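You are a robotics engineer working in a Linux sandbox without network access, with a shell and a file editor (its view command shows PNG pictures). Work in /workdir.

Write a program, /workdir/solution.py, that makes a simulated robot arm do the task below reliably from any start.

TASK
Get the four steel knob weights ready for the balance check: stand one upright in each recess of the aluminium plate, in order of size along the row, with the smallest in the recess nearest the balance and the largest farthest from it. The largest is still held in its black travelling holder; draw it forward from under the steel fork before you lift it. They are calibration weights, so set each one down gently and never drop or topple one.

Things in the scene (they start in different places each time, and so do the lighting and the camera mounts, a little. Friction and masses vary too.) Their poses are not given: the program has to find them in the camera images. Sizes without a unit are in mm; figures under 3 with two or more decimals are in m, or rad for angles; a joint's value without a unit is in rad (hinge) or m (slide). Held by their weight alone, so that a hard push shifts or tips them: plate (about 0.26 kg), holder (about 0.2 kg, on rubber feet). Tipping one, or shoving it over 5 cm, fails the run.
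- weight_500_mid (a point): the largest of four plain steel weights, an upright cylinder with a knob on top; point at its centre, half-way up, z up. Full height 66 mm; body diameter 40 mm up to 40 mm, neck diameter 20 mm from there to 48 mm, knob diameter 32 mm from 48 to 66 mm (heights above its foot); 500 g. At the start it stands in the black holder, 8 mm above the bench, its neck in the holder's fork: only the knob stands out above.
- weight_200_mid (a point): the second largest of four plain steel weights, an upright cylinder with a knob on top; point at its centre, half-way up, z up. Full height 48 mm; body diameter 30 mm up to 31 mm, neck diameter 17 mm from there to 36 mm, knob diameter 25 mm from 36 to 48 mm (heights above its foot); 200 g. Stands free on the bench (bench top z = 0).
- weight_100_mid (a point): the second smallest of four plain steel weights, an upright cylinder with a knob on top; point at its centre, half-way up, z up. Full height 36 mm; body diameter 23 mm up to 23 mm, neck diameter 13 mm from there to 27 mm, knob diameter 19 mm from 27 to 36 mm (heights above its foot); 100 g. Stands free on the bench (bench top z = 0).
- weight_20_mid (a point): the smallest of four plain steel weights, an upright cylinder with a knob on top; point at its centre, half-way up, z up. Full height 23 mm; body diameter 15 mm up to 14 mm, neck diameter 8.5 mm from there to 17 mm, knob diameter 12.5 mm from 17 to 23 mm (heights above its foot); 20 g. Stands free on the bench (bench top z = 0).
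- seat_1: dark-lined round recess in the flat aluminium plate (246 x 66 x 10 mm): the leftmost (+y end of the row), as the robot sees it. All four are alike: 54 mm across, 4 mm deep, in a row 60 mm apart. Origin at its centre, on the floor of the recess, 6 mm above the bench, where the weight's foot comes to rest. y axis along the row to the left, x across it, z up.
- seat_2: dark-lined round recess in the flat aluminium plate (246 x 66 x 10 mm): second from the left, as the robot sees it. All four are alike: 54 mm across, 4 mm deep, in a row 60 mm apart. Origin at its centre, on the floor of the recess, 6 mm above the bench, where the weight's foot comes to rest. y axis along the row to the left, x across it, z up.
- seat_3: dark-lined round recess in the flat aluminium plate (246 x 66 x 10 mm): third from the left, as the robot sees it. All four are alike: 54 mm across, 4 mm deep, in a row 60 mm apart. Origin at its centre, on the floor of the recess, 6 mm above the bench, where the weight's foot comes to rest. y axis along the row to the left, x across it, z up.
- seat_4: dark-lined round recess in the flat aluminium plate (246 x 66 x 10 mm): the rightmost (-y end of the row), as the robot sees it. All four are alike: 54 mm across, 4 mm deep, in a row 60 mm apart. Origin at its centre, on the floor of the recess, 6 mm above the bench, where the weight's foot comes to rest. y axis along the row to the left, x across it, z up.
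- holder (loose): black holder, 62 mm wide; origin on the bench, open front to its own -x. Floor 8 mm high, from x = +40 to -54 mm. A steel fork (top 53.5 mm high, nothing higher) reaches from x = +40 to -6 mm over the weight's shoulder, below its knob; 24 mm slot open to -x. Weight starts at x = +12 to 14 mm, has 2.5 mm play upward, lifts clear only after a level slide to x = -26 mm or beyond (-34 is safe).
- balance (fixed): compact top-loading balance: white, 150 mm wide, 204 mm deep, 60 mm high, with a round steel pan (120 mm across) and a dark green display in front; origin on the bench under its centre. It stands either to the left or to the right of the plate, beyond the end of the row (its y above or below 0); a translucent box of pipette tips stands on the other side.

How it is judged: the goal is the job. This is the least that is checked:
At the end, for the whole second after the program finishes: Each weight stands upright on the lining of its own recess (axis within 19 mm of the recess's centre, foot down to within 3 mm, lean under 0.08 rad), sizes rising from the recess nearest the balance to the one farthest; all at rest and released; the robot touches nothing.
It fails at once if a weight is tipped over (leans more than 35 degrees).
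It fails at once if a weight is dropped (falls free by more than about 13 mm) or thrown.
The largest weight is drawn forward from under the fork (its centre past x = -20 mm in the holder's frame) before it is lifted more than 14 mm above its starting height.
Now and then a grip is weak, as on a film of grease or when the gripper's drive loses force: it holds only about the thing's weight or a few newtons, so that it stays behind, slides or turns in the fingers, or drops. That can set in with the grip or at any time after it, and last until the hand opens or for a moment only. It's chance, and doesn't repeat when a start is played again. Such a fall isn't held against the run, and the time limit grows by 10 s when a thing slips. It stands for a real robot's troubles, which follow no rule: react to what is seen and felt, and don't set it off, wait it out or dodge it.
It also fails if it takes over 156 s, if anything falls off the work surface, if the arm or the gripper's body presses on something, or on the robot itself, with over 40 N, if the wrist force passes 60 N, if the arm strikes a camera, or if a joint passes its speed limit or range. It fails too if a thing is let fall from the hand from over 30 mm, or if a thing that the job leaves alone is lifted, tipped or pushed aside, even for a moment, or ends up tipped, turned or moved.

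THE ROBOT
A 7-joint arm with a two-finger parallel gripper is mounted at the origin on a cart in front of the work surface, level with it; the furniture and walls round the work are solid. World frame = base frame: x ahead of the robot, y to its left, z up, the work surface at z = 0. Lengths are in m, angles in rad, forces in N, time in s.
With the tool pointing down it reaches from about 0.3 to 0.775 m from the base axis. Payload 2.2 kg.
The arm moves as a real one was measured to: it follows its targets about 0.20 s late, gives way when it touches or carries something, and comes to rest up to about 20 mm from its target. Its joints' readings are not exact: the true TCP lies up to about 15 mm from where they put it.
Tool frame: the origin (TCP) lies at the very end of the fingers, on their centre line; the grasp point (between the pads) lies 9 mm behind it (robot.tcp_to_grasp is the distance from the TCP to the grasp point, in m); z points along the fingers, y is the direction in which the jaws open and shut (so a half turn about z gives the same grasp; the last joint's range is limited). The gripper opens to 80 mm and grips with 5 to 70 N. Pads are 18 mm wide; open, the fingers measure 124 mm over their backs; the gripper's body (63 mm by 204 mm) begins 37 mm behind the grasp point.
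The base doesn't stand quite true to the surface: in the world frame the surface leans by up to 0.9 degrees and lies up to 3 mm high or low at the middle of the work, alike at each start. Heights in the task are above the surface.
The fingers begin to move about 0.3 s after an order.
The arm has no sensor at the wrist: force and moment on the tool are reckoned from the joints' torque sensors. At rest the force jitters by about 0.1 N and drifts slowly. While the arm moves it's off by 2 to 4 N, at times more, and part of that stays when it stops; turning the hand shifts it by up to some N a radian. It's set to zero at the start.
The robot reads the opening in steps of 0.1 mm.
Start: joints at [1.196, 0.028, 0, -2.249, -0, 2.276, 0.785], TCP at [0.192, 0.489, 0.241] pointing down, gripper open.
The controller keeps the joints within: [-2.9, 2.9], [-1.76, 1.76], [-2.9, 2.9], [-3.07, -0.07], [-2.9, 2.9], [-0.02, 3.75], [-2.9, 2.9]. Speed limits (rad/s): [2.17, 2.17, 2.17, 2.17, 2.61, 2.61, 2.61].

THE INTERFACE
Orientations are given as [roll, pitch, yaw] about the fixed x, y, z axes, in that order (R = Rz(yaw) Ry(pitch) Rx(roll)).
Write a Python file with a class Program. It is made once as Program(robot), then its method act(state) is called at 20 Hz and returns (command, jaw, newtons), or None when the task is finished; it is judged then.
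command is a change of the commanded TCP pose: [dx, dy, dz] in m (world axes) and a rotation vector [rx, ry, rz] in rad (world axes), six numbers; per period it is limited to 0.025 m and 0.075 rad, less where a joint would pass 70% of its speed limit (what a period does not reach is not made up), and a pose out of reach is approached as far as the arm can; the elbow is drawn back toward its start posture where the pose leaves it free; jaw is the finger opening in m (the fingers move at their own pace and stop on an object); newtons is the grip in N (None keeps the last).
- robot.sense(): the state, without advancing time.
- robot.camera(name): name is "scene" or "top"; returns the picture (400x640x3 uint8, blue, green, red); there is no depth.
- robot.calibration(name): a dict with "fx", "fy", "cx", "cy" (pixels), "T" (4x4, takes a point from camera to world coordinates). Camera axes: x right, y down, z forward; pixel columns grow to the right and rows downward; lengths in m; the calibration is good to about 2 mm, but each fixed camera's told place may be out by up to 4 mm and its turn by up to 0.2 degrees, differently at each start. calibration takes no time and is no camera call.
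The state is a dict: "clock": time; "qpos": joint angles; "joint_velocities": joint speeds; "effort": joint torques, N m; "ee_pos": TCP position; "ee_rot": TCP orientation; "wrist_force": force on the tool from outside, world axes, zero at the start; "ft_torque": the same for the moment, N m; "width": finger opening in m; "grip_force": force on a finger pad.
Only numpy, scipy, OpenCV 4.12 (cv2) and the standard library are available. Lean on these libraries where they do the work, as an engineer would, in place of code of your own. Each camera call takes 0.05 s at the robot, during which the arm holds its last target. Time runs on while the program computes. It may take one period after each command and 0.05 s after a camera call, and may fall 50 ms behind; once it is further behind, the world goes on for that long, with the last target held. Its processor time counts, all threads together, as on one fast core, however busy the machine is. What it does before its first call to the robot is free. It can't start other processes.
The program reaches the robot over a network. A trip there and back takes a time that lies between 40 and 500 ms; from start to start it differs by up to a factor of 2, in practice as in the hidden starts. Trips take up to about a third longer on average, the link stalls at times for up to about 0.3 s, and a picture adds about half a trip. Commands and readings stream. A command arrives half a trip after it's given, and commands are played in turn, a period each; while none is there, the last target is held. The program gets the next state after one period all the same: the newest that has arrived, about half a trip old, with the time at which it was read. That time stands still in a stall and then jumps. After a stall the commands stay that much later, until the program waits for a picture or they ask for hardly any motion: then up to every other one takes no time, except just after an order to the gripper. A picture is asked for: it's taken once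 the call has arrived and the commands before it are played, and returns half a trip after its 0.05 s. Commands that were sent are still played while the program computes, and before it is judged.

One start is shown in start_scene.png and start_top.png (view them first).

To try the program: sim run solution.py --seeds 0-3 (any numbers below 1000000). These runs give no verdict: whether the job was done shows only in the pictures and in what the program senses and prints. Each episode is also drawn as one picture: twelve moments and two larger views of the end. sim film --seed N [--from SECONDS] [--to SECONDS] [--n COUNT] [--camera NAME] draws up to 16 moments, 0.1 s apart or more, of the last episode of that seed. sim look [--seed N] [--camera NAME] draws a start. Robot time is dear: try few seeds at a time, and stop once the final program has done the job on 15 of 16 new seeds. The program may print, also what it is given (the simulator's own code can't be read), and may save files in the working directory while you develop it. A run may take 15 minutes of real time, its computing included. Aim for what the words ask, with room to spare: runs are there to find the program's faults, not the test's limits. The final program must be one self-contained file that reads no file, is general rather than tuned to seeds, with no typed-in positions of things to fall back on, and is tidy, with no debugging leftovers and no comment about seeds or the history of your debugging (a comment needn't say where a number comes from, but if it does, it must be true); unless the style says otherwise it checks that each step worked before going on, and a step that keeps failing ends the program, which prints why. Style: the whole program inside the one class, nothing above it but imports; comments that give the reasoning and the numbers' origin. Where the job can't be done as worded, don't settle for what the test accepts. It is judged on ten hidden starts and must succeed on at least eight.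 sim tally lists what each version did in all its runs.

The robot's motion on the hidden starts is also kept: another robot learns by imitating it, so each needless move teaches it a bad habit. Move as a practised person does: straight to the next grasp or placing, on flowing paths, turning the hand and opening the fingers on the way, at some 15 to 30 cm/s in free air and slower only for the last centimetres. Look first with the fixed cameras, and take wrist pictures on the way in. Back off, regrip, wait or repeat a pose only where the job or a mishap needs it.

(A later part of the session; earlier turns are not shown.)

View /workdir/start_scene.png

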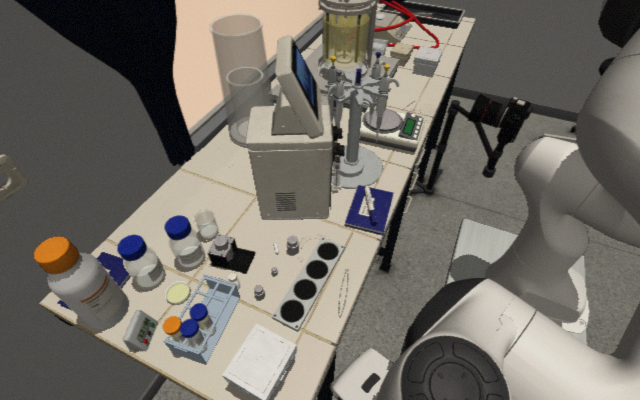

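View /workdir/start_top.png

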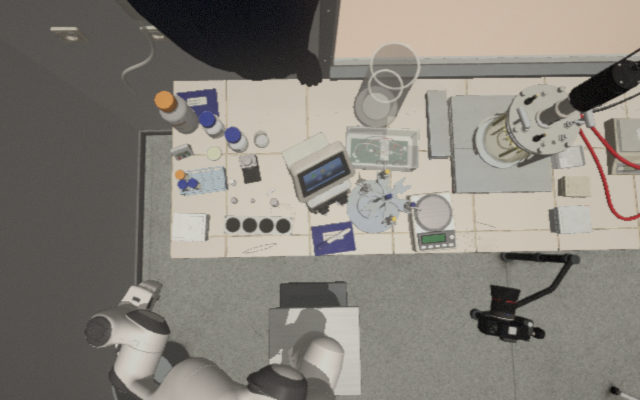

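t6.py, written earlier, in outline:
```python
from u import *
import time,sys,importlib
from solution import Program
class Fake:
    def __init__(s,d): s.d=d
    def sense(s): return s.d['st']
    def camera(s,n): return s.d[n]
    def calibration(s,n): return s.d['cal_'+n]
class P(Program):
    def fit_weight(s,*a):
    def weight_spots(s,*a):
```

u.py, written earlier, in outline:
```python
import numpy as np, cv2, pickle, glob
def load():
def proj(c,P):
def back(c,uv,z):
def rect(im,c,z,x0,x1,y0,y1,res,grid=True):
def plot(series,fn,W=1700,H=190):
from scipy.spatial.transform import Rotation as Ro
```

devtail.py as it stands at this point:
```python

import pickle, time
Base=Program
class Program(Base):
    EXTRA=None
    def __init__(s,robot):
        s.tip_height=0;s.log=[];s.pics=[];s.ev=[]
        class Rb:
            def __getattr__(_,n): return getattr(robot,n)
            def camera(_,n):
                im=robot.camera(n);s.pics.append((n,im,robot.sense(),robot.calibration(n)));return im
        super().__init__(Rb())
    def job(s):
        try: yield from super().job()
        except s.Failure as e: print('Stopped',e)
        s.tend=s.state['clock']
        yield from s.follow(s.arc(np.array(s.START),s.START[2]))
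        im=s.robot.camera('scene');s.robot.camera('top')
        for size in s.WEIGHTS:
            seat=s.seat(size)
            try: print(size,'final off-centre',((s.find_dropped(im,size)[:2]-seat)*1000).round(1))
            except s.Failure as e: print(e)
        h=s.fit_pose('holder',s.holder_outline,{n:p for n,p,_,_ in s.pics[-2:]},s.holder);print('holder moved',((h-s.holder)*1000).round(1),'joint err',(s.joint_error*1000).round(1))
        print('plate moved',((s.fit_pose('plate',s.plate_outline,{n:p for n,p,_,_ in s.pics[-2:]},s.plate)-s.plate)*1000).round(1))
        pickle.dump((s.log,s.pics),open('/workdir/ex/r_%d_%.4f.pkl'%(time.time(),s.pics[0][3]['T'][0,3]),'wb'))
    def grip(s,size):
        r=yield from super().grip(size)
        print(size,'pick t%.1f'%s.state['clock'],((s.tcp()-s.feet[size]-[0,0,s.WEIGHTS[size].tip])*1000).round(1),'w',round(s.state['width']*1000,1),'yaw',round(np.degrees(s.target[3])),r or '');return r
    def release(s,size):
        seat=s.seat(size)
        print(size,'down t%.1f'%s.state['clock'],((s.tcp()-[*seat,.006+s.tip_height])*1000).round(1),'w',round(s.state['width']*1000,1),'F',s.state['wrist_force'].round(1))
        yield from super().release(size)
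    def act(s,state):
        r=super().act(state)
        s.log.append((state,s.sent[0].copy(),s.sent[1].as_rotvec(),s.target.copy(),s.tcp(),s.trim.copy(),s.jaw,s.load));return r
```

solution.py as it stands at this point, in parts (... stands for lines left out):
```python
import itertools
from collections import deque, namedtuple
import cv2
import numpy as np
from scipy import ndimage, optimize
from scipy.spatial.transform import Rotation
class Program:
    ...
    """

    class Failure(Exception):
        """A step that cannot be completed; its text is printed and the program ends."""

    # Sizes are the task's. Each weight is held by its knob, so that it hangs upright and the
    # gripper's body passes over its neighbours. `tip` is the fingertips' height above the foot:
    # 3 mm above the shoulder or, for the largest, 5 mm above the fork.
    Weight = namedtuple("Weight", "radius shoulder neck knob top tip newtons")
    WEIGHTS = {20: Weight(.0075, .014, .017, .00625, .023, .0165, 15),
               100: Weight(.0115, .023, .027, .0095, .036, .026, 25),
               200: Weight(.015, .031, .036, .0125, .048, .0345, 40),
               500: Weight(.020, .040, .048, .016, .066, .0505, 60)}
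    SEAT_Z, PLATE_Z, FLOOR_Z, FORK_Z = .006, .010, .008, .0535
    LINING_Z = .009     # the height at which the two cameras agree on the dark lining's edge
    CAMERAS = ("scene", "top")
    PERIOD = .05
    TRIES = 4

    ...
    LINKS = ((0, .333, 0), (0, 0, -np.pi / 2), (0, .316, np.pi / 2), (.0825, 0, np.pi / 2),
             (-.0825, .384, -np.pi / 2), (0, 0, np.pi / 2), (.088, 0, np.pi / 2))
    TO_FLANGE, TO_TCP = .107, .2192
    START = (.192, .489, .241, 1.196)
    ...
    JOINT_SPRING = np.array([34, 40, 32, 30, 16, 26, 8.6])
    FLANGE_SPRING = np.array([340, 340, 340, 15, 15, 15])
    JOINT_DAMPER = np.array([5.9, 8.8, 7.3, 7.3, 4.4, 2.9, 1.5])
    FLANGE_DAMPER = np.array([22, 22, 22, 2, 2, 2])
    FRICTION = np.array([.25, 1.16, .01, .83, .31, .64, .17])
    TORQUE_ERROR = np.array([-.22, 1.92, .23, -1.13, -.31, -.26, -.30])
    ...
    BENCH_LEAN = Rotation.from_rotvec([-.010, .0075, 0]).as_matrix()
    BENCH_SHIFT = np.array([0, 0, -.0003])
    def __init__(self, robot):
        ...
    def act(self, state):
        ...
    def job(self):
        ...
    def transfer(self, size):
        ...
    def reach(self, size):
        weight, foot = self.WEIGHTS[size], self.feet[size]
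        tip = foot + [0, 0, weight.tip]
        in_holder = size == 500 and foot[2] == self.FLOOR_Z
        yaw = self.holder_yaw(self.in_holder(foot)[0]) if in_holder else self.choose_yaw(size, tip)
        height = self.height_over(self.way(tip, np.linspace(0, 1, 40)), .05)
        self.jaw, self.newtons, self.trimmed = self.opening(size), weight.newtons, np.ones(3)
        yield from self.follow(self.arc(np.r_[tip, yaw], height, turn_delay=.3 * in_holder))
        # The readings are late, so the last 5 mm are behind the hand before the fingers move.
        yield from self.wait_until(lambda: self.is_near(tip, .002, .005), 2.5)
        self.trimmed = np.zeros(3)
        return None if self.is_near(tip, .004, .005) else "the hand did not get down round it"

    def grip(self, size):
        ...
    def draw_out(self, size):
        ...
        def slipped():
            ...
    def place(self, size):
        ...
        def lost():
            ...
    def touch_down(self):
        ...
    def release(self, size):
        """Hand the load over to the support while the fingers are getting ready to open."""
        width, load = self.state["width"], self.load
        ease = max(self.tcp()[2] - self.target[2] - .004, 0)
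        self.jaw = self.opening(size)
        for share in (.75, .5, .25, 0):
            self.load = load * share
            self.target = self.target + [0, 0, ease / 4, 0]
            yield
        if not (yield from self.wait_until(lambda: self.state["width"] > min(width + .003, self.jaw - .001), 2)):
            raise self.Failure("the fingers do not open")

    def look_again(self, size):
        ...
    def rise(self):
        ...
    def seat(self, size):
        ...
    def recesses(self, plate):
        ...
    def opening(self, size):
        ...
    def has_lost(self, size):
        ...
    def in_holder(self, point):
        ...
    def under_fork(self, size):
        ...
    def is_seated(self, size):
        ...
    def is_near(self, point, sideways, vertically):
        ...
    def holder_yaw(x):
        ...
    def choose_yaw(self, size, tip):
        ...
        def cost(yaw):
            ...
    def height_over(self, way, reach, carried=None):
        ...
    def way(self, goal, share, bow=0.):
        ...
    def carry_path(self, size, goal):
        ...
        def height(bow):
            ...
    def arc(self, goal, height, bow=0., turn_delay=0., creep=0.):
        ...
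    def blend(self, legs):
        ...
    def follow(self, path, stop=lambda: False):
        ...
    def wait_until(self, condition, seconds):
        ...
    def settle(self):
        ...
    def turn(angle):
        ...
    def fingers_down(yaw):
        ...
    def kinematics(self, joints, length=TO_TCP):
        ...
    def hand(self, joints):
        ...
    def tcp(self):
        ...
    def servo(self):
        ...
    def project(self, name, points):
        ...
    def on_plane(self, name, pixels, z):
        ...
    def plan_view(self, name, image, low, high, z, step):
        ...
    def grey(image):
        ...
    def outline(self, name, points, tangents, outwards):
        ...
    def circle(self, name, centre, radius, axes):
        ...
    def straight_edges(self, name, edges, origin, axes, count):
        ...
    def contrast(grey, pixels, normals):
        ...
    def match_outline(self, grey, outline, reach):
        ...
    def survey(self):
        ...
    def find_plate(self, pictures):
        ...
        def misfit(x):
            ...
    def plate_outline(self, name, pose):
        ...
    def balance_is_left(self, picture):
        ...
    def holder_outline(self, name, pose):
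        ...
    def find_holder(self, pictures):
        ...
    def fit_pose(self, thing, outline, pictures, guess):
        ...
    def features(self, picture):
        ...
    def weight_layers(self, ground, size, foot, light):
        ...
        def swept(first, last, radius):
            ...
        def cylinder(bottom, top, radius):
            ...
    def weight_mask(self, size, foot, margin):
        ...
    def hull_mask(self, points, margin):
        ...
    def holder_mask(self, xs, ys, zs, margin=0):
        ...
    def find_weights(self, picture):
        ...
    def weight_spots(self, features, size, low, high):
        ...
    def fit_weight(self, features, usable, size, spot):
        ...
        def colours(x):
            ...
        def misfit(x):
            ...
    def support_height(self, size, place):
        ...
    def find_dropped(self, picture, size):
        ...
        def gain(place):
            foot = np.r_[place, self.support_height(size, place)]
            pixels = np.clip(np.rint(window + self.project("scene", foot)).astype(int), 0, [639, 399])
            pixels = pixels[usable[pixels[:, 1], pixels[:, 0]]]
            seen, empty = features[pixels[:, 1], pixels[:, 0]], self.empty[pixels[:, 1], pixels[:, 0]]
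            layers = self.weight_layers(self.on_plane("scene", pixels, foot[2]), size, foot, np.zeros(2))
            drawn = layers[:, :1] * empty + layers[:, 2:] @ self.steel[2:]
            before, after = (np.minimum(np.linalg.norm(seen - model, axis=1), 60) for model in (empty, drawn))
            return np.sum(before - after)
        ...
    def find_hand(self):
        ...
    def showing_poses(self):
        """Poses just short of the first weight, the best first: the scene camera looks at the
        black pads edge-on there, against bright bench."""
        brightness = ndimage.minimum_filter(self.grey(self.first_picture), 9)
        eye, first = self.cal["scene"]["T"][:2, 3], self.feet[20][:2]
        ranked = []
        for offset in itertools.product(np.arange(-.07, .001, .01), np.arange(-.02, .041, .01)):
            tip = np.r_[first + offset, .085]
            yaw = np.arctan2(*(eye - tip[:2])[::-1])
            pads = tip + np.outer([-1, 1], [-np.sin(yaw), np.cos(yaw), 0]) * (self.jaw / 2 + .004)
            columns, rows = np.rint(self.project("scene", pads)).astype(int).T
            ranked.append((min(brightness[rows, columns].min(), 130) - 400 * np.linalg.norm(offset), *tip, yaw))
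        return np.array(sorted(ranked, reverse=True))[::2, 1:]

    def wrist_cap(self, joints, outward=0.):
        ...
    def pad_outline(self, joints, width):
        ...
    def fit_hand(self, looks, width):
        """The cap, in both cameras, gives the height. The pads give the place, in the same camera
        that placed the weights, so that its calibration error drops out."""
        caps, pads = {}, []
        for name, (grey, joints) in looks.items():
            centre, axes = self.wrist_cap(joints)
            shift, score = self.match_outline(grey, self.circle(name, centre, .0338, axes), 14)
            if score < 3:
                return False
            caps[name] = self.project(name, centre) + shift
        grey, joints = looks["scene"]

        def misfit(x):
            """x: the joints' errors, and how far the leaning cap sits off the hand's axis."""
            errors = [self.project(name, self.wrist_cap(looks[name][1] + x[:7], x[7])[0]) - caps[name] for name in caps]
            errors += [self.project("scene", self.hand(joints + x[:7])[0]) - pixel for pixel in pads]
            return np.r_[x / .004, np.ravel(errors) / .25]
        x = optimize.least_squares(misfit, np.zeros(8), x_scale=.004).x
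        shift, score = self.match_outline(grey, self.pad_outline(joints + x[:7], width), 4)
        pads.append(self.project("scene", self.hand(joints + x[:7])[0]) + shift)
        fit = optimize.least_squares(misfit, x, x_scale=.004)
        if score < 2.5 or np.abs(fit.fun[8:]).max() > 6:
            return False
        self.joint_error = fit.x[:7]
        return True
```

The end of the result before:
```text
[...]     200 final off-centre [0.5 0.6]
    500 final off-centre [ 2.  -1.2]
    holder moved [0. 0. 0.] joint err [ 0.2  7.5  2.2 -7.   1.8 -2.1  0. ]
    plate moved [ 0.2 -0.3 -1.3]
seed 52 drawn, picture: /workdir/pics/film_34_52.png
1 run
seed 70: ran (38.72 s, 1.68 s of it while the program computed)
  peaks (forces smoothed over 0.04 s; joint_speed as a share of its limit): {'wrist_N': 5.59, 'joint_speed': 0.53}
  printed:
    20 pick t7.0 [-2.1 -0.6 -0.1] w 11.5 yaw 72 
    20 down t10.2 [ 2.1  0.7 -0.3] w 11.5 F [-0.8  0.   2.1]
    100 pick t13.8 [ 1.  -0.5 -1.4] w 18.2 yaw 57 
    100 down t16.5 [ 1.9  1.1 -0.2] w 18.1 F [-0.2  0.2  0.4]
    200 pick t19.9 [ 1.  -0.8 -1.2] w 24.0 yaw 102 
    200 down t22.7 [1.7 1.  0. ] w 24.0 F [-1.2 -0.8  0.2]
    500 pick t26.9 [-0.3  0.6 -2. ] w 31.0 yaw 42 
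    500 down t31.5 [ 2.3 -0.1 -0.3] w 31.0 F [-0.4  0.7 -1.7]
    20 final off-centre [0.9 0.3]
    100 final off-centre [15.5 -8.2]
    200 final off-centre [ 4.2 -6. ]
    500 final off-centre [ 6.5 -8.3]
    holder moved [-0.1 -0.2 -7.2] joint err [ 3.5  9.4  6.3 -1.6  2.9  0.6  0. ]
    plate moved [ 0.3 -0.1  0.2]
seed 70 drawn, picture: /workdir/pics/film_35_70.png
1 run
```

```bash
cd /workdir; cat > t9.py <<'E'
from t6 import *
o=[]
for f in sorted(glob.glob('ex/r_*'))[-12:]:
    log,Ps=pickle.load(open(f,'rb'))
    d={'st':log[0][0]}
    for n,im,st,c in Ps[:2]: d[n]=im;d['cal_'+n]=c
    v=P(Fake(d));v.sc={};v.survey();im=[p[1] for p in Ps if p[0]=='scene'][-1]
    for s in v.WEIGHTS: v.feet[s]=np.r_[v.seat(s),.006]
    cx,cy=v.project('scene',[*v.plate[:2],.02]).astype(int);k=5
    big=cv2.resize(im[cy-55:cy+45,cx-40:cx+40],None,fx=k,fy=k,interpolation=cv2.INTER_CUBIC);r=[]
    for s,W in v.WEIGHTS.items():
        try: ft=v.find_dropped(im,s)
        except v.Failure: r.append('fail');continue
        r.append(((ft[:2]-v.seat(s))*1000).round(1))
        for u in np.vstack([v.circle('scene',ft,W.radius,np.eye(3))[0][::4],v.circle('scene',ft+[0,0,W.top],W.knob,np.eye(3))[0][::4]]): cv2.circle(big,tuple(((u-[cx-40,cy-55]+.5)*k).astype(int)),1,(0,0,255),-1)
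    print(f[-10:-4],*r);o.append(big)
while len(o)%4:o.append(0*o[0])
cv2.imwrite('/tmp/a.png',np.vstack([np.hstack(o[i:i+4]) for i in range(0,len(o),4)]))
E
OMP_NUM_THREADS=1 python3 t9.py
```

View /tmp/a.png

```text
0.2571 [ 1.3 -0.2] [ 1.7 -1.9] [0.9 0.7] [2. 2.]
0.2417 [1.  0.6] [ 0.9 -2. ] [0.8 0.6] [-2.6 -0.2]
0.2315 [ 2.4 -1.6] [ 1.9 -0.4] [ 1.8 -1.3] [ 2. -1.]
0.2344 [0.9 0.6] [ 1.4 -0.3] [2.1 1. ] [2.3 1.6]
0.2443 [-8.3 -2.2] [ 1.1 -1.1] [0.6 0.7] [ 2.  -1.1]
0.2537 [ 4.  61.9] [15.4 -8.2] [ 4.3 -6.3] [ 6.  -7.2]
```

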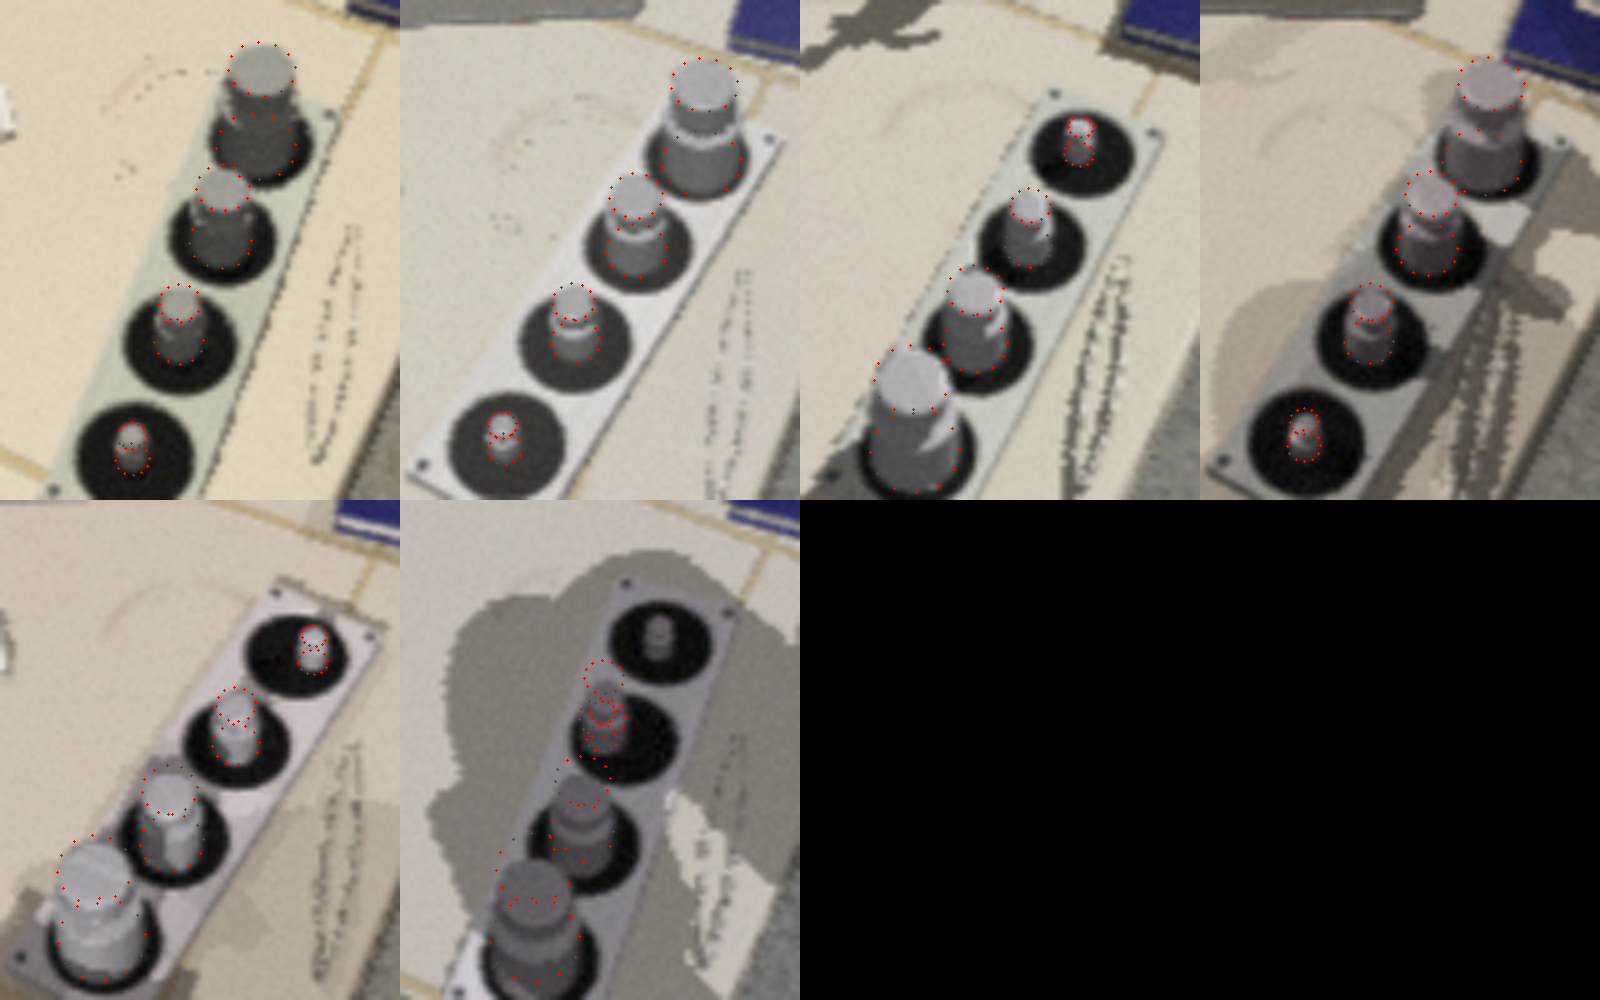

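```bash
cd /workdir; python3 - <<'E'
from u import *
np.set_printoptions(suppress=True,precision=1,linewidth=200)
for k,a,b in(('0.2443',8.2,10.1),('0.2537',15.8,17.6)):
  log,P=pickle.load(open(sorted(glob.glob('ex/r_*%s*'%k))[-1],'rb'))
  for l in log:
    s=l[0]
    if a<s['clock']<b:print(round(s['clock'],2),l[3][:3]*1000,l[4]*1000,s['wrist_force'],round(s['width']*1000,2),round(s['grip_force'],1))
  print()
E
sim film --seed 70 --from 16.5 --to 17.8 --n 12
```

```text
8.21 [419.9  93.1  20.1] [421.2  91.9  27.8] [ 0.7 -1.2 -1.7] 11.54 17.8
8.26 [419.9  93.1  19.4] [421.1  92.4  26.2] [ 1.5 -1.5 -1. ] 11.54 17.8
8.3 [419.9  93.1  18.8] [421.   92.8  25.1] [ 1.5 -1.8 -0.7] 11.54 17.8
8.37 [419.9  93.1  18.3] [421.   93.2  23.7] [ 1.2 -0.5 -1.1] 11.54 17.8
8.42 [419.9  93.1  17.8] [421.1  93.4  22.9] [ 1.  -0.9 -1.1] 11.54 17.8
8.46 [419.9  93.1  17.4] [421.2  93.5  22.2] [ 1.7 -0.9 -1.2] 11.54 17.8
8.52 [419.9  93.1  17.1] [421.3  93.5  21.5] [ 1.6 -1.  -1.1] 11.54 17.8
8.56 [419.9  93.1  16.9] [421.3  93.5  21. ] [ 1.9 -0.8 -1.3] 11.54 17.8
8.61 [419.9  93.1  16.8] [421.5  93.5  20.6] [ 0.7 -1.6  4.6] 11.54 18.9
8.67 [419.9  93.1  16.7] [421.8  93.5  20.6] [ 1.4 -1.6  0.8] 11.54 18.0
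8.72 [419.9  93.1  16.7] [421.9  93.5  20.6] [ 1.4 -0.7  1.1] 11.54 18.1
8.77 [419.9  93.1  16.7] [422.   93.5  20.6] [ 1.1 -0.8  1.5] 11.54 18.2
8.82 [419.9  93.1  16.7] [422.   93.6  20.6] [ 0.9 -1.   1.8] 11.54 18.2
8.87 [419.9  93.1  16.7] [422.1  93.5  20.6] [ 0.6 -0.8  1.6] 11.54 18.2
8.92 [419.9  93.1  16.7] [422.1  93.6  20.6] [ 0.8 -0.9  1.6] 11.54 18.2
8.96 [419.9  93.1  16.7] [422.1  93.6  20.6] [ 0.4 -1.   1.5] 11.54 18.2
9.01 [419.9  93.1  16.7] [422.2  93.6  20.6] [ 0.4 -1.   1.5] 11.54 18.2
9.06 [419.9  93.1  16.7] [422.2  93.6  20.6] [ 0.5 -1.   1.8] 11.54 18.2
9.11 [419.9  93.1  16.7] [422.2  93.6  20.6] [ 0.4 -1.   1.8] 11.54 18.3
9.16 [419.9  93.1  16.7] [422.2  93.6  20.6] [ 0.6 -0.7  1.7] 11.54 18.3
9.22 [419.9  93.1  16.7] [422.2  93.6  20.6] [ 0.7 -0.9  2. ] 11.54 18.3
9.26 [419.9  93.1  16.7] [422.2  93.6  20.6] [ 0.6 -0.8  2.3] 11.54 18.3
9.32 [419.9  93.1  16.7] [422.2  93.6  20.6] [ 0.6 -0.8  2.6] 11.54 18.3
9.37 [419.9  93.1  16.7] [422.2  93.6  20.6] [ 0.5 -0.8  2.6] 11.54 18.4
9.41 [419.9  93.1  16.7] [422.3  93.6  20.6] [ 0.7 -0.7  2.7] 11.54 18.4
9.46 [419.9  93.1  16.7] [422.3  93.6  20.6] [ 1.1 -0.9  2.6] 11.54 18.4
9.51 [419.9  93.1  16.7] [422.3  93.6  20.6] [ 1.2 -1.   2.8] 11.95 8.9
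9.57 [419.9  93.1  16.8] [422.6  93.7  20.7] [ 2.4 -0.7  0.6] 15.57 1.7
9.62 [419.9  93.1  17.7] [422.7  93.7  20.6] [ 1.8 -0.4  1.2] 20.02 2.0
9.67 [419.9  93.1  19.8] [422.7  93.7  20.7] [ 1.4 -0.4  1. ] 24.88 1.9
9.72 [419.9  93.1  23. ] [422.8  93.7  20.7] [ 1.1 -0.4  1.4] 29.47 2.0
9.76 [419.9  93.1  27.1] [422.8  93.7  20.7] [ 0.8 -0.4  1. ] 31.27 2.0
9.81 [419.9  93.1  31.8] [422.8  93.7  20.7] [ 1.  -0.2  1.4] 32.11 2.0
9.87 [419.9  93.1  36.5] [422.8  93.7  20.7] [ 1.2 -0.6  1.8] 32.39 2.0
9.9 [419.9  93.1  40.9] [422.9  93.7  20.8] [ 1.1 -1.1  1. ] 32.39 1.5
9.97 [419.9  93.2  44.3] [422.   93.9  21.2] [1.8 0.1 0.4] 33.22 0.0
10.02 [420.1  93.6  46.6] [420.7  93.9  22. ] [ 1.1 -0.3 -0.9] 36.42 0.0
10.07 [420.8  94.6  47.7] [419.3  94.   23.8] [ 0.7  0.4 -0.9] 38.09 0.0

15.85 [427.1 163.4  27.7] [427.5 164.4  35. ] [-1.4 -0.6 -1.2] 18.07 25.3
15.9 [427.1 163.4  27.3] [427.5 164.4  33.9] [-1.2 -0.8 -2. ] 18.07 25.3
15.95 [427.1 163.4  27. ] [427.5 164.4  33. ] [-0.6 -1.8 -1.5] 18.07 25.3
16.0 [427.1 163.4  26.8] [427.7 164.4  32.3] [-0.3 -1.7 -1.8] 18.07 25.3
16.04 [427.1 163.4  26.7] [427.8 164.4  31.7] [-0.8 -1.  -1.5] 18.07 25.3
16.1 [427.1 163.4  26.6] [428.  164.3  31. ] [-0.8 -0.5 -1.8] 18.07 25.3
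16.15 [427.1 163.4  26.6] [428.1 164.2  30.4] [-2.6 -0.5  6.5] 18.07 26.5
16.2 [427.1 163.4  26.6] [428.5 164.4  30.5] [ 0.5  0.1 -1.9] 18.07 25.3
16.25 [427.1 163.4  26.6] [428.6 164.4  30.5] [-0.4  0.5  0.2] 18.07 25.6
16.31 [427.1 163.4  26.6] [428.8 164.5  30.5] [-0.1  0.7  0.2] 18.07 25.6
16.35 [427.1 163.4  26.6] [428.8 164.5  30.5] [-0.   0.7  0.6] 18.07 25.6
16.4 [427.1 163.4  26.6] [428.9 164.5  30.5] [-0.   0.   0.5] 18.07 25.7
16.46 [427.1 163.4  26.6] [429.  164.5  30.5] [-0.1  0.4  0.4] 18.07 25.7
16.51 [427.1 163.4  26.6] [429.  164.5  30.5] [-0.2  0.2  0.4] 18.07 25.7
16.55 [427.1 163.4  26.6] [429.  164.5  30.5] [-0.4  0.4  0.3] 18.07 25.7
16.59 [427.1 163.4  26.6] [429.  164.5  30.5] [-0.4  0.5  0.3] 18.07 25.7
16.66 [427.1 163.4  26.6] [429.  164.5  30.5] [-0.7  0.5  0.1] 18.07 25.7
16.7 [427.1 163.4  26.6] [429.  164.5  30.5] [-0.6  0.4 -0.3] 18.07 25.7
16.75 [427.1 163.4  26.6] [429.  164.5  30.5] [-0.4  0.7 -0.1] 18.07 25.7
16.79 [427.1 163.4  26.6] [429.1 164.5  30.5] [-0.4  0.8 -0.2] 18.07 25.7
16.85 [427.1 163.4  26.6] [429.1 164.5  30.5] [-0.7  0.9  0.1] 18.07 25.7
16.9 [427.1 163.4  26.6] [429.  164.5  30.4] [-0.7  0.8  0.5] 18.07 25.7
16.95 [427.1 163.4  26.6] [429.1 164.5  30.4] [-0.7  0.7  0.6] 18.07 25.8
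17.0 [427.1 163.4  26.6] [429.  164.5  30.4] [-0.8  0.8  1. ] 18.07 25.8
17.04 [427.1 163.4  26.6] [429.  164.5  30.4] [-0.7  0.7  1.1] 18.49 10.2
17.1 [427.1 163.4  26.8] [429.1 164.5  30.4] [-1.   1.1  1.4] 22.1 1.8
17.15 [427.1 163.4  27.7] [429.  164.6  30.4] [-0.8  1.2  1.9] 26.55 1.9
17.2 [427.1 163.4  29.7] [429.1 164.6  30.4] [-0.8  1.1  2. ] 31.41 1.9
17.25 [427.1 163.4  32.9] [429.1 164.6  30.4] [-0.4  1.2  1.8] 35.86 1.8
17.3 [427.1 163.4  37.1] [429.1 164.6  30.5] [-0.6  1.4  1.9] 37.95 1.8
17.34 [427.1 163.4  41.9] [429.1 164.6  30.5] [-0.6  1.4  2. ] 38.5 1.8
17.4 [427.1 163.4  46.9] [429.1 164.6  30.5] [-0.4  1.5  2.1] 38.92 1.8
17.45 [427.1 163.4  51.5] [429.1 164.6  30.5] [-0.4  1.7  2.1] 38.92 1.8
17.5 [427.1 163.3  55.3] [429.1 164.6  30.4] [-0.3  1.8  2. ] 38.92 1.8
17.54 [427.9 163.1  58. ] [429.1 164.6  30.4] [-0.5  1.8  1.8] 38.92 1.8
17.59 [429.9 162.5  59.5] [429.2 164.6  30.6] [0.  2.  0.1] 39.06 0.9

picture: /workdir/pics/part_0_70.png
```

```bash
cd /workdir; python3 - <<'E'
s=open('solution.py').read()
def R(a,b):
    global s
    assert a in s,a
    s=s.replace(a,b)
R("    # 3 mm above the shoulder or, for the largest, 5 mm above the fork.","    # 4 to 6 mm clear of the shoulder or, for the largest, of the fork.")
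R(".023, .0165, 15",".023, .018, 15");R(".036, .026, 25",".036, .028, 25");R(".048, .0345, 40",".048, .0365, 40");R(".066, .0505, 60",".066, .0515, 60")
R('''        yield from self.follow(self.arc(np.r_[tip, yaw], height, turn_delay=.3 * in_holder))
''','''        goal = np.r_[tip + [0, 0, .001], yaw]       # the arm runs on by about 1 mm
        yield from self.follow(self.arc(goal, height, turn_delay=.3 * in_holder))
''')
a=s.index('        """Hand the load over');b=s.index('        if not (yield from self.wait_until(lambda: self.state["width"] > min')
s=s[:a]+'''        """Take all push off the arm while the fingers are getting ready to open.

        A hand that still presses sinks as it lets go, and a fingertip that lands on the
        shoulder drags the weight aside.
        """
        width, load, sliding = self.state["width"], self.load, self.sliding
        rest = np.r_[self.tcp(), self.target[3]]
        push = self.target - rest
        self.jaw = self.opening(size)
        for share in (.7, .4, .15, 0):
            self.target, self.load, self.sliding = rest + share * push, share * load, share * sliding
            self.recent.append(self.target)     # not a move, so there is no friction to make up for
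            yield
'''+s[b:]
R('''            drawn = layers[:, :1] * empty + layers[:, 2:] @ self.steel[2:]
            before, after = (np.minimum(np.linalg.norm(seen - model, axis=1), 60) for model in (empty, drawn))
            return np.sum(before - after)''','''            behind, steel = layers[:, :1] * empty, layers[:, 2:] @ self.steel[2:]
            before, lit, shaded = (np.minimum(np.linalg.norm(seen - model, axis=1), 60).sum()
                                   for model in (empty, behind + steel, behind + .6 * steel))
            return before - min(lit, shaded)''')
open('solution.py','w').write(s)
s=open('devtail.py').read()
R("        yield from super().release(size)\n","        yield from super().release(size)\n        s.relz=(s.state['clock'],s.tcp()[2],size)\n")
R("        r=super().act(state)\n","""        r=super().act(state)
        if getattr(s,'relz',None) and state['clock']>s.relz[0]+.15:
            print('   after release: pad force',round(state['grip_force'],1),'dz',round((s.tcp()[2]-s.relz[1])*1000,1));s.relz=None
""")
open('devtail.py','w').write(s)
E
OMP_NUM_THREADS=1 python3 t9.py; cat solution.py devtail.py > dev.py; for s in 52 70; do sim run dev.py --seeds $s | grep -v seated; done;  sim run dev.py --seeds 2-3 | grep -v seated
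```

```text
0.2571 [ 1.3 -0.2] [ 1.7 -1.9] [0.9 0.7] [2. 2.]
0.2417 [1.  0.6] [ 0.9 -2. ] [0.8 0.6] [-2.6 -0.2]
0.2315 [ 2.4 -1.6] [ 1.9 -0.4] [ 1.8 -1.3] [ 2. -1.]
0.2344 [-0.5  1.8] [ 1.4 -0.3] [2.1 1. ] [2.3 1.6]
0.2443 [-8.3 -2.2] [ 1.1 -1.1] [0.6 0.7] [ 2.  -1.1]
0.2537 [0.2 3.2] [10.   1.3] [0.6 1.5] [ 2.3 -0. ]
seed 52: ran (35.54 s, 1.6 s of it while the program computed)
  peaks (forces smoothed over 0.04 s; joint_speed as a share of its limit): {'wrist_N': 5.6, 'joint_speed': 0.51}
  printed:
    20 pick t5.7 [ 0.6  0.9 -1.5] w 11.5 yaw 129 
    20 down t8.7 [ 2.3  0.4 -0. ] w 11.5 F [ 1.6 -0.8  1.4]
       after release: pad force 0.0 dz 0.0
    100 pick t12.2 [ 0.2  0.  -0.2] w 18.1 yaw 75 
    100 down t15.2 [ 2.   0.9 -0.1] w 18.1 F [-0.6 -2.   0.9]
       after release: pad force 0.0 dz -0.0
    200 pick t18.2 [ 1.5 -1.6 -0. ] w 24.0 yaw 111 
    200 down t21.0 [1.6 1.  0.2] w 24.0 F [-1.  -1.7 -0.1]
       after release: pad force 0.0 dz -0.0
    500 pick t24.6 [-0.2  0.6 -0.9] w 31.0 yaw 42 
    500 down t28.8 [ 2.2  0.2 -0.4] w 31.0 F [ 0.7 -1.4 -2.9]
       after release: pad force 0.0 dz -0.0
    20 final off-centre [ 1.7 -0.6]
    100 final off-centre [ 1.1 -1.1]
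    200 final off-centre [0.3 0.6]
    500 final off-centre [ 2.1 -1.7]
    holder moved [0. 0. 0.] joint err [-0.1  7.6  1.9 -7.   1.9 -2.1  0. ]
    plate moved [ 0.1 -0.4 -0.6]
seed 52 drawn, picture: /workdir/pics/film_36_52.png
1 run
seed 70: ran (38.88 s, 1.6 s of it while the program computed)
  peaks (forces smoothed over 0.04 s; joint_speed as a share of its limit): {'wrist_N': 5.58, 'joint_speed': 0.53}
  printed:
    20 pick t6.7 [-1.5 -0.   0.5] w 11.8 yaw 72 
    20 down t9.9 [ 2.1  0.8 -0.2] w 11.5 F [-1.1 -0.5  1.2]
       after release: pad force 0.0 dz -0.0
    100 pick t13.6 [ 0.6 -0.3 -0.6] w 18.1 yaw 57 
    100 down t16.4 [ 1.9  1.1 -0. ] w 18.1 F [-0.5 -0.   0.9]
       after release: pad force 0.0 dz -0.0
    200 pick t19.8 [ 0.8 -0.  -0.2] w 24.0 yaw 102 
    200 down t22.7 [1.9 0.7 0.1] w 24.0 F [-1.2 -0.6  0.3]
       after release: pad force 0.0 dz -0.0
    500 pick t26.8 [-0.1  0.6 -1.2] w 31.0 yaw 42 
    500 down t31.5 [ 2.3 -0.  -0.2] w 31.0 F [-0.5  0.9 -1.2]
       after release: pad force 0.0 dz -0.0
    20 final off-centre [0.  2.5]
    100 final off-centre [0.3 1.6]
    200 final off-centre [0.4 0.4]
    500 final off-centre [ 2.2 -0.3]
    holder moved [-0.1 -0.2 -7.2] joint err [ 3.1 10.7  6.4 -1.   3.4  1.3  0. ]
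    plate moved [ 0.2 -0.3 -0.9]
seed 70 drawn, picture: /workdir/pics/film_37_70.png
1 run
seed 2: ran (38.21 s, 2.5 s of it while the program computed)
  peaks (forces smoothed over 0.04 s; joint_speed as a share of its limit): {'wrist_N': 5.61, 'joint_speed': 0.5}
  printed:
    20 pick t6.9 [ 0.6  0.4 -0.3] w 11.5 yaw 102 
    20 down t9.9 [1.4 0.3 0.2] w 11.4 F [-1.1 -0.2  3.3]
       after release: pad force 0.0 dz -0.0
    100 pick t12.7 [ 0.2  0.1 -0.1] w 18.1 yaw 78 
    100 down t15.5 [1.8 0.7 0.3] w 17.9 F [-1.2  0.8  2.4]
       after release: pad force 0.0 dz -0.0
    200 pick t18.6 [ 0.7 -0.4 -0.3] w 24.0 yaw 90 
    200 down t21.5 [1.8 2.1 0.3] w 24.0 F [-0.3  1.2  0.6]
       after release: pad force 0.0 dz 0.0
    500 pick t25.3 [-0.5  1.  -0.9] w 31.0 yaw 42 
    500 down t29.9 [2.6 1.  0.3] w 31.0 F [-1.9 -0.2 -1.6]
       after release: pad force 0.0 dz 0.0
    20 final off-centre [4.1 1.9]
    100 final off-centre [4.8 0.6]
    200 final off-centre [4.3 2.8]
    500 final off-centre [ 4.5 -0.8]
    holder moved [0. 0. 0.] joint err [ 0.7  9.6 13.2 -5.6 14.6 -2.   0. ]
    plate moved [ 0.4 -0.3  4.2]
seed 3: ran (36.68 s, 2.38 s of it while the program computed)
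  peaks (forces smoothed over 0.04 s; joint_speed as a share of its limit): {'wrist_N': 5.6, 'joint_speed': 0.51}
  printed:
    20 pick t5.8 [ 1.4  1.4 -1. ] w 11.5 yaw 120 
    20 down t8.6 [1.7 0.4 0. ] w 11.5 F [-1.9 -1.1  0.1]
       after release: pad force 0.0 dz 0.0
    100 pick t11.6 [ 0.4  0.1 -0.2] w 18.1 yaw 78 
    100 down t14.4 [1.9 0.9 0. ] w 18.1 F [-1.2  0.2  0.2]
       after release: pad force 0.0 dz -0.0
    200 pick t17.8 [ 0.7  0.1 -0.2] w 24.0 yaw 102 
    200 down t20.6 [2.1 1.1 0.2] w 24.0 F [-2.5 -0.2 -0.5]
       after release: pad force 0.0 dz -0.0
    500 pick t24.3 [ 0.3 -0.3 -0.7] w 31.0 yaw 42 
    500 down t28.7 [ 2.8  1.  -0. ] w 31.0 F [-1.  -0.6 -3.8]
       after release: pad force 0.0 dz 0.0
    20 final off-centre [ 1. -1.]
    100 final off-centre [ 1.3 -0.4]
    200 final off-centre [ 2.  -0.3]
    500 final off-centre [3.7 0.9]
    holder moved [0. 0. 0.] joint err [ 1.  10.1  0.7 -4.8 -1.  -0.7 -0. ]
    plate moved [ 0.2 -0.1  0.9]
seed 2 drawn, picture: /workdir/pics/film_39_2.png
seed 3 drawn, picture: /workdir/pics/film_39_3.png
2 run
```

```bash
cd /workdir; cat > t10.py <<'E'
from t6 import *
class Q(P):
    def match_outline(s,g,o,r):
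        x=super().match_outline(g,o,r);s.ms.append((o[0]+x[0],x[0],x[1]));return x
o=[];C=[]
for f in sorted(glob.glob('ex/r_*')):
    log,Ps=pickle.load(open(f,'rb'));d={'st':log[0][0]}
    for n,im,st,c in Ps[:2]: d[n]=im;d['cal_'+n]=c
    C.append((f[-10:-4],d,{n:(im,st['qpos']) for n,im,st,c in Ps[2:4]},Ps[3][2]['width']))
for f in sorted(glob.glob('ex/e2*')):
    log,Ps=pickle.load(open(f,'rb'))
    for e in (Ps[1],Ps[3]): C.append((f[-10:-4],Ps[0],{c:(e[c],e['st']['qpos']) for c in ('top','scene')},e['st']['width']))
C.sort(key=lambda c:c[0])
for name,d,L,w in C:
    v=Q(Fake(d));v.sc={};v.ms=[];v.survey();v.ms=[]
    ok=v.fit_hand({n:(v.grey(a),q) for n,(a,q) in L.items()},w);uv=v.ms[-1][0];q=np.array([.4,.35,0,-2.2,0,2.55,0])
    print(name,ok,[round(float(m[2]),1) for m in v.ms],v.ms[-1][1],((v.hand(q+v.joint_error)[0]-v.hand(q)[0])*1000).round(1),(v.joint_error*1000).round(1))
    cx,cy=uv.mean(0).astype(int);k=8
    big=cv2.resize(L['scene'][0][cy-12:cy+14,cx-20:cx+20],None,fx=k,fy=k,interpolation=cv2.INTER_CUBIC)
    for u in uv: cv2.circle(big,tuple(((u-[cx-20,cy-12]+.5)*k).astype(int)),1,(0,0,255),-1)
    cv2.putText(big,name,(0,12),0,.5,(0,255,255));o.append(big)
while len(o)%6:o.append(0*o[0])
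cv2.imwrite('/tmp/a.png',np.vstack([np.hstack(o[i:i+6]) for i in range(0,len(o),6)]))
E
OMP_NUM_THREADS=1 python3 t10.py
```

View /tmp/a.png

```text
0.2315 True [6.2, 8.2, 7.8] [1.4 0.3] [-6.9 -2.7 -7.3] [ -0.7   5.1   0.8 -10.8   1.6  -4.4   0. ]
0.2344 True [5.8, 6.9, 7.9] [1.6 0.5] [-8.8 -2.4 -8.7] [  0.9   6.    1.2 -13.4  -0.2  -5.2   0. ]
0.2378 True [6.3, 8.6, 5.3] [-0.8  2.7] [-8.4  6.2 -7.5] [ 0.7  9.6 13.2 -5.6 14.6 -2.   0. ]
0.2378 True [6.5, 7.5, 7.2] [-1.1  0.3] [-4.9  3.5 -6.9] [ 3.8 11.5  4.9 -1.7  0.7  1.   0. ]
0.2378 True [6.2, 8.7, 4.9] [-1.1  0.3] [-5.   3.5 -7. ] [ 3.4 11.5  5.3 -1.9  2.1  1.   0. ]
0.2417 True [6.7, 7.5, 4.6] [0.7 0.7] [-6. -0. -6.] [ 0.3  5.3  3.3 -7.5  3.2 -3.   0. ]
0.2417 True [6.6, 6.7, 4.5] [0.9 0.4] [-6.3  0.1 -6.1] [ 1.1  5.2  3.  -8.   2.2 -3.2  0. ]
0.2417 True [6.7, 7.9, 4.5] [0.6 0.4] [-5.8 -0.2 -6. ] [ 1.1  5.6  2.3 -7.2  1.4 -2.7  0. ]
0.2443 True [6.6, 8.9, 7.9] [0.3 0.4] [-5.7 -0.8 -7. ] [ 0.2  7.5  2.2 -7.   1.8 -2.1  0. ]
0.2443 True [6.7, 8.9, 7.9] [0.3 0.4] [-5.6 -1.1 -7. ] [-0.1  7.6  1.9 -7.   1.9 -2.1  0. ]
0.2467 True [6.6, 6.7, 4.8] [-0.3 -0.2] [-4.8 -0.9 -7.5] [ 1.  10.1  0.7 -4.8 -1.  -0.7 -0. ]
0.2467 True [6.5, 6.5, 4.7] [-0.1 -0.3] [-5.2 -1.1 -7.6] [ 1.4  9.6  0.5 -5.8 -1.9 -1.2  0. ]
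0.2467 True [6.4, 8.0, 8.0] [-0.4 -0.5] [-4.  -0.8 -6.8] [ 1.6  9.8 -0.  -3.6 -2.5 -0.1  0. ]
0.2537 True [6.0, 8.2, 8.0] [-0.8  0.7] [-4.9  4.4 -5.8] [ 3.5  9.4  6.3 -1.6  2.9  0.6  0. ]
0.2537 True [6.0, 8.2, 8.1] [-1.1  0.8] [-4.6  4.3 -6.2] [ 3.1 10.7  6.4 -1.   3.4  1.3  0. ]
0.2571 True [6.6, 7.8, 9.0] [-1.  -0.1] [-5.   2.1 -7.7] [ 2.6 12.4  3.9 -2.5  0.4  0.7 -0. ]
0.2571 True [6.6, 7.0, 8.9] [-0.9 -0. ] [-5.   2.  -7.4] [ 3.3 11.6  3.3 -2.8 -0.7  0.5  0. ]
0.2571 True [6.6, 8.2, 9.1] [-1.1 -0.1] [-4.8  2.3 -7.5] [ 3.3 12.4  3.6 -2.   0.1  1.2  0. ]
```

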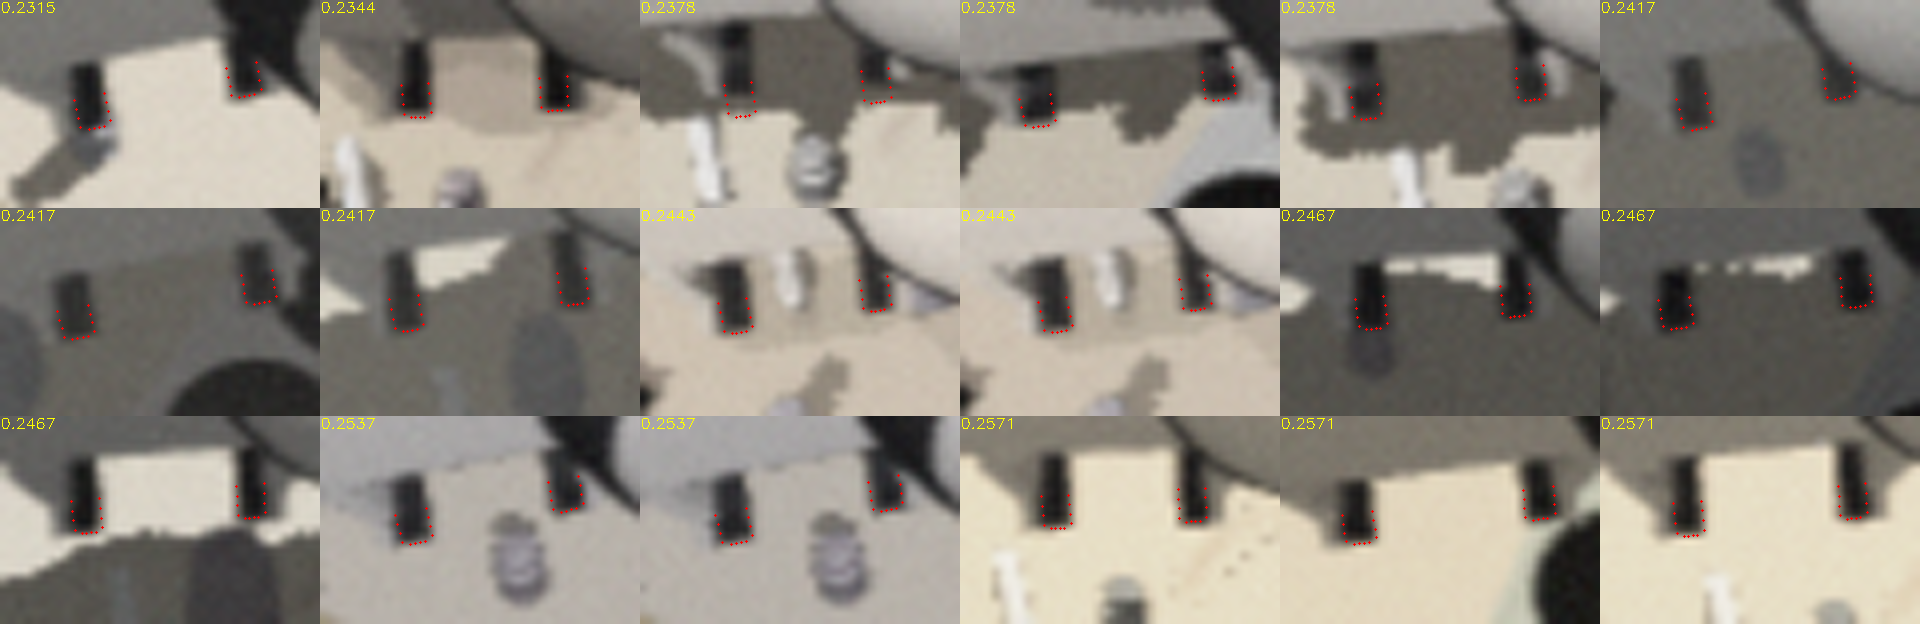

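```bash
cd /workdir; python3 - <<'E'
s=open('solution.py').read()
def R(a,b):
    global s
    assert a in s,a
    s=s.replace(a,b)
R('''        shift, score = self.match_outline(grey, self.pad_outline(joints + x[:7], width), 4)
        pads.append(self.project("scene", self.hand(joints + x[:7])[0]) + shift)
''','''        pixels, normals = self.pad_outline(joints + x[:7], width)
        # With all but the darkest greys cut off, a shadow's edge cannot pass for the pads' tips.
        columns, rows = np.rint(pixels).astype(int).T
        black = np.median(ndimage.minimum_filter(grey, 7)[rows, columns])
        rough, score = self.match_outline(np.minimum(grey, black + 45), (pixels, normals), 4)
        fine, _ = self.match_outline(grey, (pixels + rough, normals), 0)
        pads.append(self.project("scene", self.hand(joints + x[:7])[0]) + rough + fine)
''')
R("if score < 2.5 or","if score < 2 or")
R("np.arange(-.07, .001, .01)","np.arange(-.08, -.019, .01)")
open('solution.py','w').write(s)
s=open('t10.py').read()
R("v.ms[-1][1],","v.ms[-2][1],v.ms[-1][1],")
open('t10.py','w').write(s)
E
OMP_NUM_THREADS=1 python3 t10.py
```

View /tmp/a.png

```text
0.2315 True [6.2, 8.2, 3.6, 7.7] [ 1.2 -0.4] [0.2 0.6] [-6.8 -2.9 -7.3] [ -0.6   5.2   0.5 -10.8   1.   -4.4   0. ]
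0.2344 True [5.8, 6.9, 4.1, 7.8] [ 1.6 -0.4] [-0.   0.6] [-8.5 -2.8 -8.7] [  1.2   6.2   0.2 -13.   -1.8  -5.    0. ]
0.2378 True [6.3, 8.6, 4.3, 5.2] [-1.1  0.1] [-0.1 -0. ] [-4.9  3.2 -7.2] [ 3.  12.1  5.2 -1.6  1.5  1.1  0. ]
0.2378 True [6.5, 7.5, 4.1, 7.2] [-1.1 -0.5] [-0.   0.6] [-4.8  3.2 -6.9] [ 4.  11.5  4.3 -1.7 -0.4  1.   0. ]
0.2378 True [6.2, 8.7, 3.6, 4.9] [-1.1  0.1] [-0.   0.2] [-5.   3.5 -7. ] [ 3.4 11.5  5.3 -1.9  2.1  1.   0. ]
0.2417 True [6.7, 7.5, 4.1, 4.6] [0.7 0.6] [-0.   0.1] [-6. -0. -6.] [ 0.3  5.3  3.3 -7.5  3.2 -3.   0. ]
0.2417 True [6.6, 6.7, 4.3, 4.5] [1.  0.3] [-0.1  0.1] [-6.3  0.1 -6.1] [ 1.1  5.2  3.  -8.   2.2 -3.2  0. ]
0.2417 True [6.7, 7.9, 4.2, 4.5] [0.6 0.3] [-0.   0.1] [-5.8 -0.2 -6. ] [ 1.1  5.6  2.3 -7.2  1.4 -2.7  0. ]
0.2443 True [6.6, 8.9, 4.2, 7.8] [ 0.3 -0.4] [-0.   0.6] [-5.5 -1.  -7. ] [ 0.4  7.6  1.5 -6.9  0.7 -2.   0. ]
0.2443 True [6.7, 8.9, 4.1, 7.9] [ 0.3 -0.3] [-0.   0.6] [-5.5 -1.2 -7. ] [ 0.   7.7  1.5 -7.   1.3 -2.1  0. ]
0.2467 True [6.6, 6.7, 4.2, 4.8] [-0.3 -0.2] [-0. -0.] [-4.8 -0.9 -7.5] [ 1.  10.1  0.7 -4.8 -1.  -0.7 -0. ]
0.2467 True [6.5, 6.5, 4.3, 4.7] [-0.1 -0.4] [-0.   0.1] [-5.2 -1.1 -7.6] [ 1.4  9.6  0.5 -5.8 -1.9 -1.2  0. ]
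0.2467 True [6.4, 8.0, 4.1, 7.9] [-0.6 -1.2] [0.2 0.6] [-3.8 -0.9 -6.8] [ 1.7  9.8 -0.3 -3.5 -3.  -0.1  0. ]
0.2537 True [6.0, 8.2, 3.9, 7.9] [-1.  -0.1] [0.2 0.6] [-4.7  4.1 -5.8] [ 3.7  9.5  5.6 -1.6  1.8  0.6  0. ]
0.2537 True [6.0, 8.2, 4.1, 8.0] [-1.2 -0. ] [0.1 0.6] [-4.5  4.  -6.2] [ 3.3 10.7  5.8 -1.   2.4  1.3  0. ]
0.2571 True [6.6, 7.8, 3.9, 8.9] [-1.1 -0.9] [0.2 0.6] [-4.9  1.7 -7.8] [ 2.9 12.3  3.2 -2.7 -0.8  0.6  0. ]
0.2571 True [6.6, 7.0, 4.0, 8.4] [-1.1 -1. ] [0.2 0.6] [-4.8  1.4 -7.5] [ 3.6 11.7  2.1 -2.8 -3.   0.5  0. ]
0.2571 True [6.6, 8.2, 3.8, 8.8] [-1.2 -1. ] [0.1 0.6] [-4.5  2.  -7.5] [ 3.6 12.5  2.7 -1.8 -1.6  1.4  0. ]
```

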